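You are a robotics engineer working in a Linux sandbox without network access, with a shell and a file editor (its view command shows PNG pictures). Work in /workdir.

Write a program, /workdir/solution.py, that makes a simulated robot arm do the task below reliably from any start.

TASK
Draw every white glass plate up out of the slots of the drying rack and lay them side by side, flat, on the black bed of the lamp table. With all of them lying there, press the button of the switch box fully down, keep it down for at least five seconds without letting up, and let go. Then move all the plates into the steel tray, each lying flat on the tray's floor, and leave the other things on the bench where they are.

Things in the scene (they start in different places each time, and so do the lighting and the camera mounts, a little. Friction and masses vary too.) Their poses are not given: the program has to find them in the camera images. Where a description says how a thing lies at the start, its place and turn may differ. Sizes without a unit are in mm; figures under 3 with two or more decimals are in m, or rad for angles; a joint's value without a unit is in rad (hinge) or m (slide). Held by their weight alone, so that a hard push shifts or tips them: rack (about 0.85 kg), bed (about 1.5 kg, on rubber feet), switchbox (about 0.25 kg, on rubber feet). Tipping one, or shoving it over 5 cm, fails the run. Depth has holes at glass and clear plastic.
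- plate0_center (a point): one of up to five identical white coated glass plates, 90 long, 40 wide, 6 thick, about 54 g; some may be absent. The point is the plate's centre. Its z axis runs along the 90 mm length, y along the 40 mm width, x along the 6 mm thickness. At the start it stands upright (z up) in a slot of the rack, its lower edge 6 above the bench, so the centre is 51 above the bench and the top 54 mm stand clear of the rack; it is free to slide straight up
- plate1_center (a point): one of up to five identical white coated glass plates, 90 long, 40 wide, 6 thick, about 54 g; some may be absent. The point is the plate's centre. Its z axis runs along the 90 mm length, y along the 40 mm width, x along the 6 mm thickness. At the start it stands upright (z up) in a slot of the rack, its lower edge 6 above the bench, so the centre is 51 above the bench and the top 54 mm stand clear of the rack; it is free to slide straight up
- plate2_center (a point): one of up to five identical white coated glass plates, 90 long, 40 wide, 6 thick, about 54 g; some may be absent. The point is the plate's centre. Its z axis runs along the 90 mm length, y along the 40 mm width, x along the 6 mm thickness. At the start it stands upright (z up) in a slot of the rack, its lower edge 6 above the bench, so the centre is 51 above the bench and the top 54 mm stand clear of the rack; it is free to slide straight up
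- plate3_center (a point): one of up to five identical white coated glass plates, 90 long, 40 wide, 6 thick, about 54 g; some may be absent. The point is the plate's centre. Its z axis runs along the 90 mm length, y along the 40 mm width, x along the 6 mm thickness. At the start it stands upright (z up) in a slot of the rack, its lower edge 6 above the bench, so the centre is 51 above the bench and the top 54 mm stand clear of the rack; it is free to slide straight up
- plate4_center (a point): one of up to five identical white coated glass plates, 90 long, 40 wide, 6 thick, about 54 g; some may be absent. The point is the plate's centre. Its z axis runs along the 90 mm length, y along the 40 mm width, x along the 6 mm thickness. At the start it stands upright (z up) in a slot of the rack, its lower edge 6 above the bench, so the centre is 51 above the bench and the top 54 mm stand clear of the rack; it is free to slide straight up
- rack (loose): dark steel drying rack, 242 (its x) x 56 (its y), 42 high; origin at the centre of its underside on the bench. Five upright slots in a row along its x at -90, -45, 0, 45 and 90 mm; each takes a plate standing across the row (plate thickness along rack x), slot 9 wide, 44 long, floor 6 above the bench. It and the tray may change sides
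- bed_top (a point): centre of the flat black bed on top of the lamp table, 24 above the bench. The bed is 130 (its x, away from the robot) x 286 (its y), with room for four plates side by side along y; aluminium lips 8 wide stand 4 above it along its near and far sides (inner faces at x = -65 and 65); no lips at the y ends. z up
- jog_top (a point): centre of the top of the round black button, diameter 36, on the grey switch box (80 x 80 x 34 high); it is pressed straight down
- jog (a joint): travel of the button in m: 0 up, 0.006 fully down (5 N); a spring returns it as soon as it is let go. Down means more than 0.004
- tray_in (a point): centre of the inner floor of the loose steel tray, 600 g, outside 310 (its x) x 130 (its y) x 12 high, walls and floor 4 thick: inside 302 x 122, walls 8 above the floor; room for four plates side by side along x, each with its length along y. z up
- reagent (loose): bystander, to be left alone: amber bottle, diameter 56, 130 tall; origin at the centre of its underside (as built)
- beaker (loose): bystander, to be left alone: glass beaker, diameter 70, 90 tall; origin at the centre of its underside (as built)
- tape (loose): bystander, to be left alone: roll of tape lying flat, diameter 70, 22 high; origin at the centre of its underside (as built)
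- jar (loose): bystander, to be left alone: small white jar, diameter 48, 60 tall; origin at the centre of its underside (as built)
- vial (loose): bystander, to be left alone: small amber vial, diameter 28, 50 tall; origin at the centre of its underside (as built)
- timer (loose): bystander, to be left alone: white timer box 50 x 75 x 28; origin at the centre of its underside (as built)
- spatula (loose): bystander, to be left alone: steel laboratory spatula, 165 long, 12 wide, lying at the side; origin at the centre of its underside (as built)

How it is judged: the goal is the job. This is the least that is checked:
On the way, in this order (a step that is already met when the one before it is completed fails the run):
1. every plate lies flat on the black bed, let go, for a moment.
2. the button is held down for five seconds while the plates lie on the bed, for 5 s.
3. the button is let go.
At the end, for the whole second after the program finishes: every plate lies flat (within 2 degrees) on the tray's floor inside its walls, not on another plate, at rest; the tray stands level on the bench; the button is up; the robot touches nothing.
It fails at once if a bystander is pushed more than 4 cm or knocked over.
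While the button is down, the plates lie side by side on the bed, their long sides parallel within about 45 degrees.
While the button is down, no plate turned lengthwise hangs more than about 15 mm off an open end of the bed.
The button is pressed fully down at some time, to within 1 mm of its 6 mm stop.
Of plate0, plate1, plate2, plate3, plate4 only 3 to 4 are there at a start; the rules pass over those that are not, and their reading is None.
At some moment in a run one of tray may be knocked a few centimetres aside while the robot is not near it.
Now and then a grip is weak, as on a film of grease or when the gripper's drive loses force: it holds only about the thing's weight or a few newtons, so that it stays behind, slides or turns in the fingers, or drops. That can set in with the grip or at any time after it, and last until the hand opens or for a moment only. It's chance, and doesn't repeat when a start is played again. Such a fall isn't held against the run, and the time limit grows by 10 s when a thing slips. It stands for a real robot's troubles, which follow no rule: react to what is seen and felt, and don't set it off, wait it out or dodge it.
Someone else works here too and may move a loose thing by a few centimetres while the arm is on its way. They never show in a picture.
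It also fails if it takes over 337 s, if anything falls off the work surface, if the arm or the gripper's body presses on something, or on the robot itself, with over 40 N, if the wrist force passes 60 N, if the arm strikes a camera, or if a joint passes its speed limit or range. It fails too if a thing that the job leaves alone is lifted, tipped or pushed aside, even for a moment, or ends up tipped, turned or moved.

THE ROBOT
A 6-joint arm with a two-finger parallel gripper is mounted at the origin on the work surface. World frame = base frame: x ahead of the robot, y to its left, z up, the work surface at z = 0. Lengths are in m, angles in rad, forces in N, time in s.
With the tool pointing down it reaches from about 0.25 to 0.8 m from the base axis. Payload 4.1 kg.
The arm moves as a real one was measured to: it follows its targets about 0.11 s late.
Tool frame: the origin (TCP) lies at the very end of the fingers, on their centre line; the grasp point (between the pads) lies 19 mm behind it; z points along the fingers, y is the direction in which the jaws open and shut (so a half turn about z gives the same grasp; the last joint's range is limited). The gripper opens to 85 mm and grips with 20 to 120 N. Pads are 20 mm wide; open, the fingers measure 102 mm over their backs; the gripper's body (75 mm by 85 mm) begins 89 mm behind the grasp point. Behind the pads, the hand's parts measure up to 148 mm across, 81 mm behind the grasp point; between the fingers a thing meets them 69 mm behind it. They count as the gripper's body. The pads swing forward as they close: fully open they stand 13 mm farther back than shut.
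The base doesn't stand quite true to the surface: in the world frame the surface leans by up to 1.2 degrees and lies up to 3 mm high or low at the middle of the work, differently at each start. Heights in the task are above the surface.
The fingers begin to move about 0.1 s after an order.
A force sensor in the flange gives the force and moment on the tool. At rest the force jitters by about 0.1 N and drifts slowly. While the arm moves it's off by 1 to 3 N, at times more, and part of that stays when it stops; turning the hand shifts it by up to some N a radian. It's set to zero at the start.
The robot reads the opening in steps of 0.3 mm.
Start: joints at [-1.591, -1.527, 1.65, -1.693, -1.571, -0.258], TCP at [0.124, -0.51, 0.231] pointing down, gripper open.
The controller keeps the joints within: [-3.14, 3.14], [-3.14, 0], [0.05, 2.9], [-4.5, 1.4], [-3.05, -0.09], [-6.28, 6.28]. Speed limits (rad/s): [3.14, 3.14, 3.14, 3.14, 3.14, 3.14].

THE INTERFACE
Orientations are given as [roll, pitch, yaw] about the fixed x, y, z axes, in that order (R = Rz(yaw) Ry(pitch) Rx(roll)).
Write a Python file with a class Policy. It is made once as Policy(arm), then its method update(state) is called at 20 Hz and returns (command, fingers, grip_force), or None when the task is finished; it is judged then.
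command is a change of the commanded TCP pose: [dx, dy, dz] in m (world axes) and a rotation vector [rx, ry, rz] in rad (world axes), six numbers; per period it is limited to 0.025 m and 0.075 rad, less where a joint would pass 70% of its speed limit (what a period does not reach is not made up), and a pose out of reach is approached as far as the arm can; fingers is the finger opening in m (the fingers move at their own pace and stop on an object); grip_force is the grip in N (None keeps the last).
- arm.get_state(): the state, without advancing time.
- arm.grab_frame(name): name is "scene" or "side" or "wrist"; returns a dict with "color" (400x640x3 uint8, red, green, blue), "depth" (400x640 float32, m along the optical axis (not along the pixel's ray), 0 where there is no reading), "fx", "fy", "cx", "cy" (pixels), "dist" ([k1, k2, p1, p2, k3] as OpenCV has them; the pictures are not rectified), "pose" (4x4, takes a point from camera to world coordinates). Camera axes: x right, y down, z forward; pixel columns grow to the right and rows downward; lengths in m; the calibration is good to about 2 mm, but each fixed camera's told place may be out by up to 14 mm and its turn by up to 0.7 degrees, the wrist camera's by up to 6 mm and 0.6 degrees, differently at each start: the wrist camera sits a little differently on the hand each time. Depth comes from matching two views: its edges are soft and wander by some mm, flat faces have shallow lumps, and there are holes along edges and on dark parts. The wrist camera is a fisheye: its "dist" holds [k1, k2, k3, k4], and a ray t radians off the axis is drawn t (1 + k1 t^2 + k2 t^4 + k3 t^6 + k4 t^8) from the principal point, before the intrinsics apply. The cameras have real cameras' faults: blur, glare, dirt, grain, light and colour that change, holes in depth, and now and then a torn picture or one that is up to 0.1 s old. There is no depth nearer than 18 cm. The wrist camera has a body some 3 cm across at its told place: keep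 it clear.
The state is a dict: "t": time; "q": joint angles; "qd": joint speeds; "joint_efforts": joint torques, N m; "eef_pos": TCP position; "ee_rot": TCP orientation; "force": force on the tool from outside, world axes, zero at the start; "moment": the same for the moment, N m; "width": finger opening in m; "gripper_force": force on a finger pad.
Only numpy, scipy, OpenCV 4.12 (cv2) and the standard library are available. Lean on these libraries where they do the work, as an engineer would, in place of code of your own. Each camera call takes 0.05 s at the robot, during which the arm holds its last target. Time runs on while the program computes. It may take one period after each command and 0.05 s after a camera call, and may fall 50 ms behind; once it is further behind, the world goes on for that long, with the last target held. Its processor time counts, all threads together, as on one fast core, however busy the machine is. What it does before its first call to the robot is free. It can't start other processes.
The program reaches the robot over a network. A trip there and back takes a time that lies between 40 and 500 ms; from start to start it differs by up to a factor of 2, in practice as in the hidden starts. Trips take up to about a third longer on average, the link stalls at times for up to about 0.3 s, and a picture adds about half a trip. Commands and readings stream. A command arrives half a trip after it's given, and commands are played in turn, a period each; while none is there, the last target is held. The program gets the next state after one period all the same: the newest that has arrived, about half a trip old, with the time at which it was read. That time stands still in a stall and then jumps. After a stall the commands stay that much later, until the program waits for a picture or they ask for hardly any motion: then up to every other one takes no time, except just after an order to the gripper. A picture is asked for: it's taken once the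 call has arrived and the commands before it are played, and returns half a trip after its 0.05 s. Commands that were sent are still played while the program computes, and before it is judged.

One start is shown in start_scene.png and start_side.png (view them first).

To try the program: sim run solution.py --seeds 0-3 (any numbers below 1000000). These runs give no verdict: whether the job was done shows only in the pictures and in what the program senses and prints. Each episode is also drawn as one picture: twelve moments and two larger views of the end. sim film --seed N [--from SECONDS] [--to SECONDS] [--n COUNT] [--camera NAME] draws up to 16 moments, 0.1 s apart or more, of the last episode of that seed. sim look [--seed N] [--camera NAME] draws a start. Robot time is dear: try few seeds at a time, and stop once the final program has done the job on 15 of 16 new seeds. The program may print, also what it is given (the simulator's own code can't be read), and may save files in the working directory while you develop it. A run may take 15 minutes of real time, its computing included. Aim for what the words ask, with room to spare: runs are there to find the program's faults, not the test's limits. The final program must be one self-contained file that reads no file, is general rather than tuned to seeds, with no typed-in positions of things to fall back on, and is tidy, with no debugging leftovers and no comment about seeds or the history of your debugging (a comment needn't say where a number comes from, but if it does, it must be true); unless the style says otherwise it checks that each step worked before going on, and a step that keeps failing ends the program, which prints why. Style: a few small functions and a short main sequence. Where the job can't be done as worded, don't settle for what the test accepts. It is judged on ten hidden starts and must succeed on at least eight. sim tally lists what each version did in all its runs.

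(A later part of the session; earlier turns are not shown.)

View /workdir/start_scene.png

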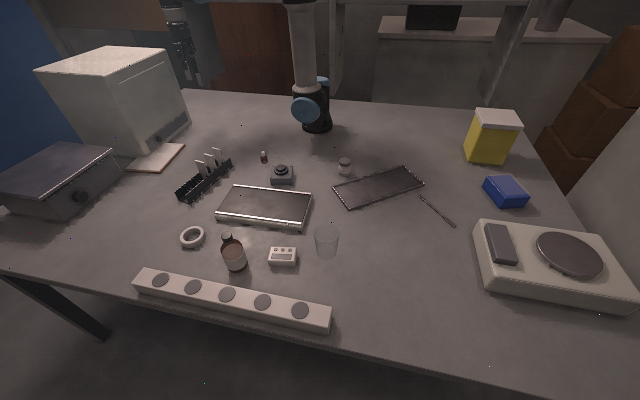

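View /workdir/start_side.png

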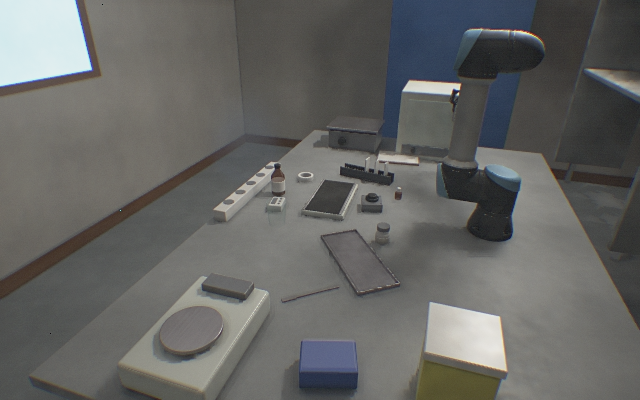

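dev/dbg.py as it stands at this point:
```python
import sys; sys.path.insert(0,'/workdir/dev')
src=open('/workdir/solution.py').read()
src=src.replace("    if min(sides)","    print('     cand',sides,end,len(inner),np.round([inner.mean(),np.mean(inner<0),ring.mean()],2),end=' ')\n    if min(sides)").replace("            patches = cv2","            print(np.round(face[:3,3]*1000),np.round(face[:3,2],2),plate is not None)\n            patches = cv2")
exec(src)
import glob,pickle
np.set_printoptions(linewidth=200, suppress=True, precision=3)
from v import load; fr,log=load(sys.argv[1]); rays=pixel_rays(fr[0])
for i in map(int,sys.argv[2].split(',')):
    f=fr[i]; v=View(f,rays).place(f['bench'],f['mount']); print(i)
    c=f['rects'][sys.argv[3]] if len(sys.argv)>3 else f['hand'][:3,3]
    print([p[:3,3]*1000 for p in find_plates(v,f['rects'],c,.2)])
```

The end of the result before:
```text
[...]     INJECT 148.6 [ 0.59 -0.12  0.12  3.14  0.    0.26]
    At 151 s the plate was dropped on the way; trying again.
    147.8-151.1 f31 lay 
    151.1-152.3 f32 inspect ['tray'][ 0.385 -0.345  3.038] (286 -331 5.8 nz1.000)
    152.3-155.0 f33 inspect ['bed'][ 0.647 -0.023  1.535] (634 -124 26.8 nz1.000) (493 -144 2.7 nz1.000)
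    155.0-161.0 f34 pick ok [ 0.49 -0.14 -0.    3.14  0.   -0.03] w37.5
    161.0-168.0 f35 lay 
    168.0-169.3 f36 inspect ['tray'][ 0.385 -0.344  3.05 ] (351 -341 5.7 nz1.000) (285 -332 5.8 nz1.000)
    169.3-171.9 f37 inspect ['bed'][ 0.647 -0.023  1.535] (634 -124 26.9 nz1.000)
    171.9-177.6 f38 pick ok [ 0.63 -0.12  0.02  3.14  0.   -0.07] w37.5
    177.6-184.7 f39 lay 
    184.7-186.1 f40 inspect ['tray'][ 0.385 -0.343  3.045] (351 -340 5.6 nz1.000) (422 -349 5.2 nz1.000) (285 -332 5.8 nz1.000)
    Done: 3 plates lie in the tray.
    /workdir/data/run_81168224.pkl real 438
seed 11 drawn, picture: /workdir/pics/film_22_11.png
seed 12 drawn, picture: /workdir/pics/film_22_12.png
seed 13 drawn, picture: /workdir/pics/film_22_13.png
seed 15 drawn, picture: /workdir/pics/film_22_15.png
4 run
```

```bash
cd /workdir; python3 dev/dbg.py 5667 25,29,32,45 bed 2>&1 | cut -c1-150; python3 dev/dbg.py 7886 39,47 bed 2>&1| cut -c1-150; python3 dev/dbg.py 5667 5 rack| cut -c1-150; python3 dev/v.py 5667 5,25,30 .04 >/dev/null
```

View /workdir/pics/v.png

```text
25
     cand [24, 24] 12 1921 [1. 0. 0.] [621.  74.  30.] [-0. -0.  1.] True
     cand [19, 0] 6 576 [0.83 0.08 0.  ] [769. 100.  28.] [-0.08  0.    1.  ] False
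     cand [24, 24] 12 1922 [1. 0. 0.] [633. 120.  30.] [ 0. -0.  1.] True
     cand [24, 24] 12 1698 [1. 0. 0.] [645. 188.  30.] [0.   0.01 1.  ] True
     cand [20, 3] 4 1539 [0.03 0.36 0.02] [465.   2.  35.] [0.33 0.29 0.9 ] False
[array([626.653, 123.094,  27.307]), array([632.898, 190.986,  27.038])]
29
     cand [24, 24] 12 1863 [1. 0. 0.] [624.  73.  30.] [-0.  0.  1.] True
     cand [24, 24] 12 1877 [1. 0. 0.] [616. 121.  30.] [-0. -0.  1.] True
     cand [20, 0] 6 551 [0.82 0.08 0.  ] [769. 101.  28.] [-0.11  0.01  0.99] False
     cand [13, 3] 6 1447 [0.34 0.03 0.01] [478. -14.  34.] [0.15 0.12 0.98] False
[array([626.73 , 122.701,  27.071])]
32
     cand [24, 24] 12 1910 [1. 0. 0.] [616. 121.  30.] [-0. -0.  1.] True
     cand [24, 24] 12 1896 [1. 0. 0.] [620.  74.  30.] [-0.  0.  1.] True
     cand [20, 0] 6 548 [0.8  0.09 0.  ] [769. 104.  28.] [-0.11  0.02  0.99] False
     cand [24, 1] 11 1110 [0.51 0.   0.  ] [478. -16.  34.] [0.14 0.1  0.98] False
     cand [3, 14] 9 703 [0.57 0.   0.09] [484.  -9.  17.] [0.74 0.67 0.07] False
[array([626.379, 122.536,  27.233])]
45
     cand [24, 22] 12 1883 [0.9 0.  0. ] [630. 120.  30.] [-0. -0.  1.] True
     cand [24, 21] 12 1914 [0.94 0.   0.18] [650.  70.  30.] [0.01 0.   1.  ] True
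     cand [19, 0] 6 555 [0.8  0.09 0.  ] [769. 100.  28.] [-0.05  0.01  1.  ] False
     cand [15, 3] 6 1484 [0.25 0.07 0.02] [479. -17.  34.] [0.22 0.22 0.95] False
[array([626.755, 122.585,  27.25 ]), array([635.322,  68.938,  27.399])]
39
     cand [1, 19] 11 767 [0.95 0.02 0.  ] [814. 131.  28.] [-0.01  0.01  1.  ] False
     cand [24, 24] 11 1902 [1. 0. 0.] [670.  19.  30.] [-0.    0.02  1.  ] True
     cand [24, 24] 12 1704 [1. 0. 0.] [696. 104.  30.] [0. 0. 1.] True
     cand [24, 24] 12 1720 [1. 0. 0.] [672. -47.  30.] [-0. -0.  1.] True
     cand [24, 24] 12 1710 [1. 0. 0.] [679. 151.  30.] [0. 0. 1.] True
     cand [7, 14] 8 1430 [0.39 0.01 0.02] [526. 130.  34.] [ 0.06 -0.13  0.99] True
     cand [21, 4] 8 1418 [0.42 0.12 0.02] [535. 169.  34.] [0.17 0.04 0.98] False
     cand [1, 11] 8 586 [0.43 0.14 0.1 ] [792.   9.  44.] [-0.89  0.46  0.03] False
[array([677.475,  18.62 ,  27.173]), array([669.8  , 153.645,  26.93 ]), array([680.334, -47.288,  27.199])]
47
     cand [2, 19] 12 763 [0.94 0.03 0.  ] [814. 132.  28.] [-0.03  0.    1.  ] False
     cand [24, 24] 12 1715 [1.   0.   0.01] [675. 105.  30.] [-0.  0.  1.] True
     cand [24, 24] 11 1725 [1.   0.   0.02] [672. 150.  30.] [-0.01 -0.    1.  ] True
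     cand [20, 0] 5 1502 [0.24 0.09 0.  ] [537. 166.  34.] [0.25 0.06 0.97] False
     cand [24, 0] 2 435 [0.45 0.   0.17] [794.  14.  44.] [-0.78  0.62  0.03] False
[array([669.443, 153.482,  26.834])]
5
     cand [23, 15] 8 1067 [0.71 0.   0.01] [ 460. -206.   70.] [-0.94 -0.35  0.01] True
     cand [19, 18] 10 1019 [0.94 0.   0.02] [ 418. -221.   67.] [-0.94 -0.35 -0.  ] True
     cand [23, 18] 11 930 [0.98 0.   0.07] [ 376. -237.   67.] [-0.94 -0.34  0.01] True
     cand [3, 23] 2 611 [0.51 0.   0.08] [428. -56.  34.] [-0.33 -0.32  0.89] False
     cand [5, 20] 7 890 [0.31 0.18 0.03] [471. -48.  34.] [ 0.11 -0.19  0.98] False
     cand [0, 0] 0 0 [nan nan  0.] [ 355. -139.   48.] [-0.23 -0.24  0.94] False
[array([ 462.822, -205.707,   48.822]), array([ 420.541, -219.96 ,   49.622]), array([ 378.23 , -235.489,   48.946])]
<string>:282: RuntimeWarning: Mean of empty slice.
numpy/_core/_methods.py:144: RuntimeWarning: invalid value encountered in scalar divide
  ret = ret.dtype.type(ret / rcount)
numpy/_core/fromnumeric.py:3860: RuntimeWarning: Mean of empty slice.
  return _methods._mean(a, axis=axis, dtype=dtype,
```

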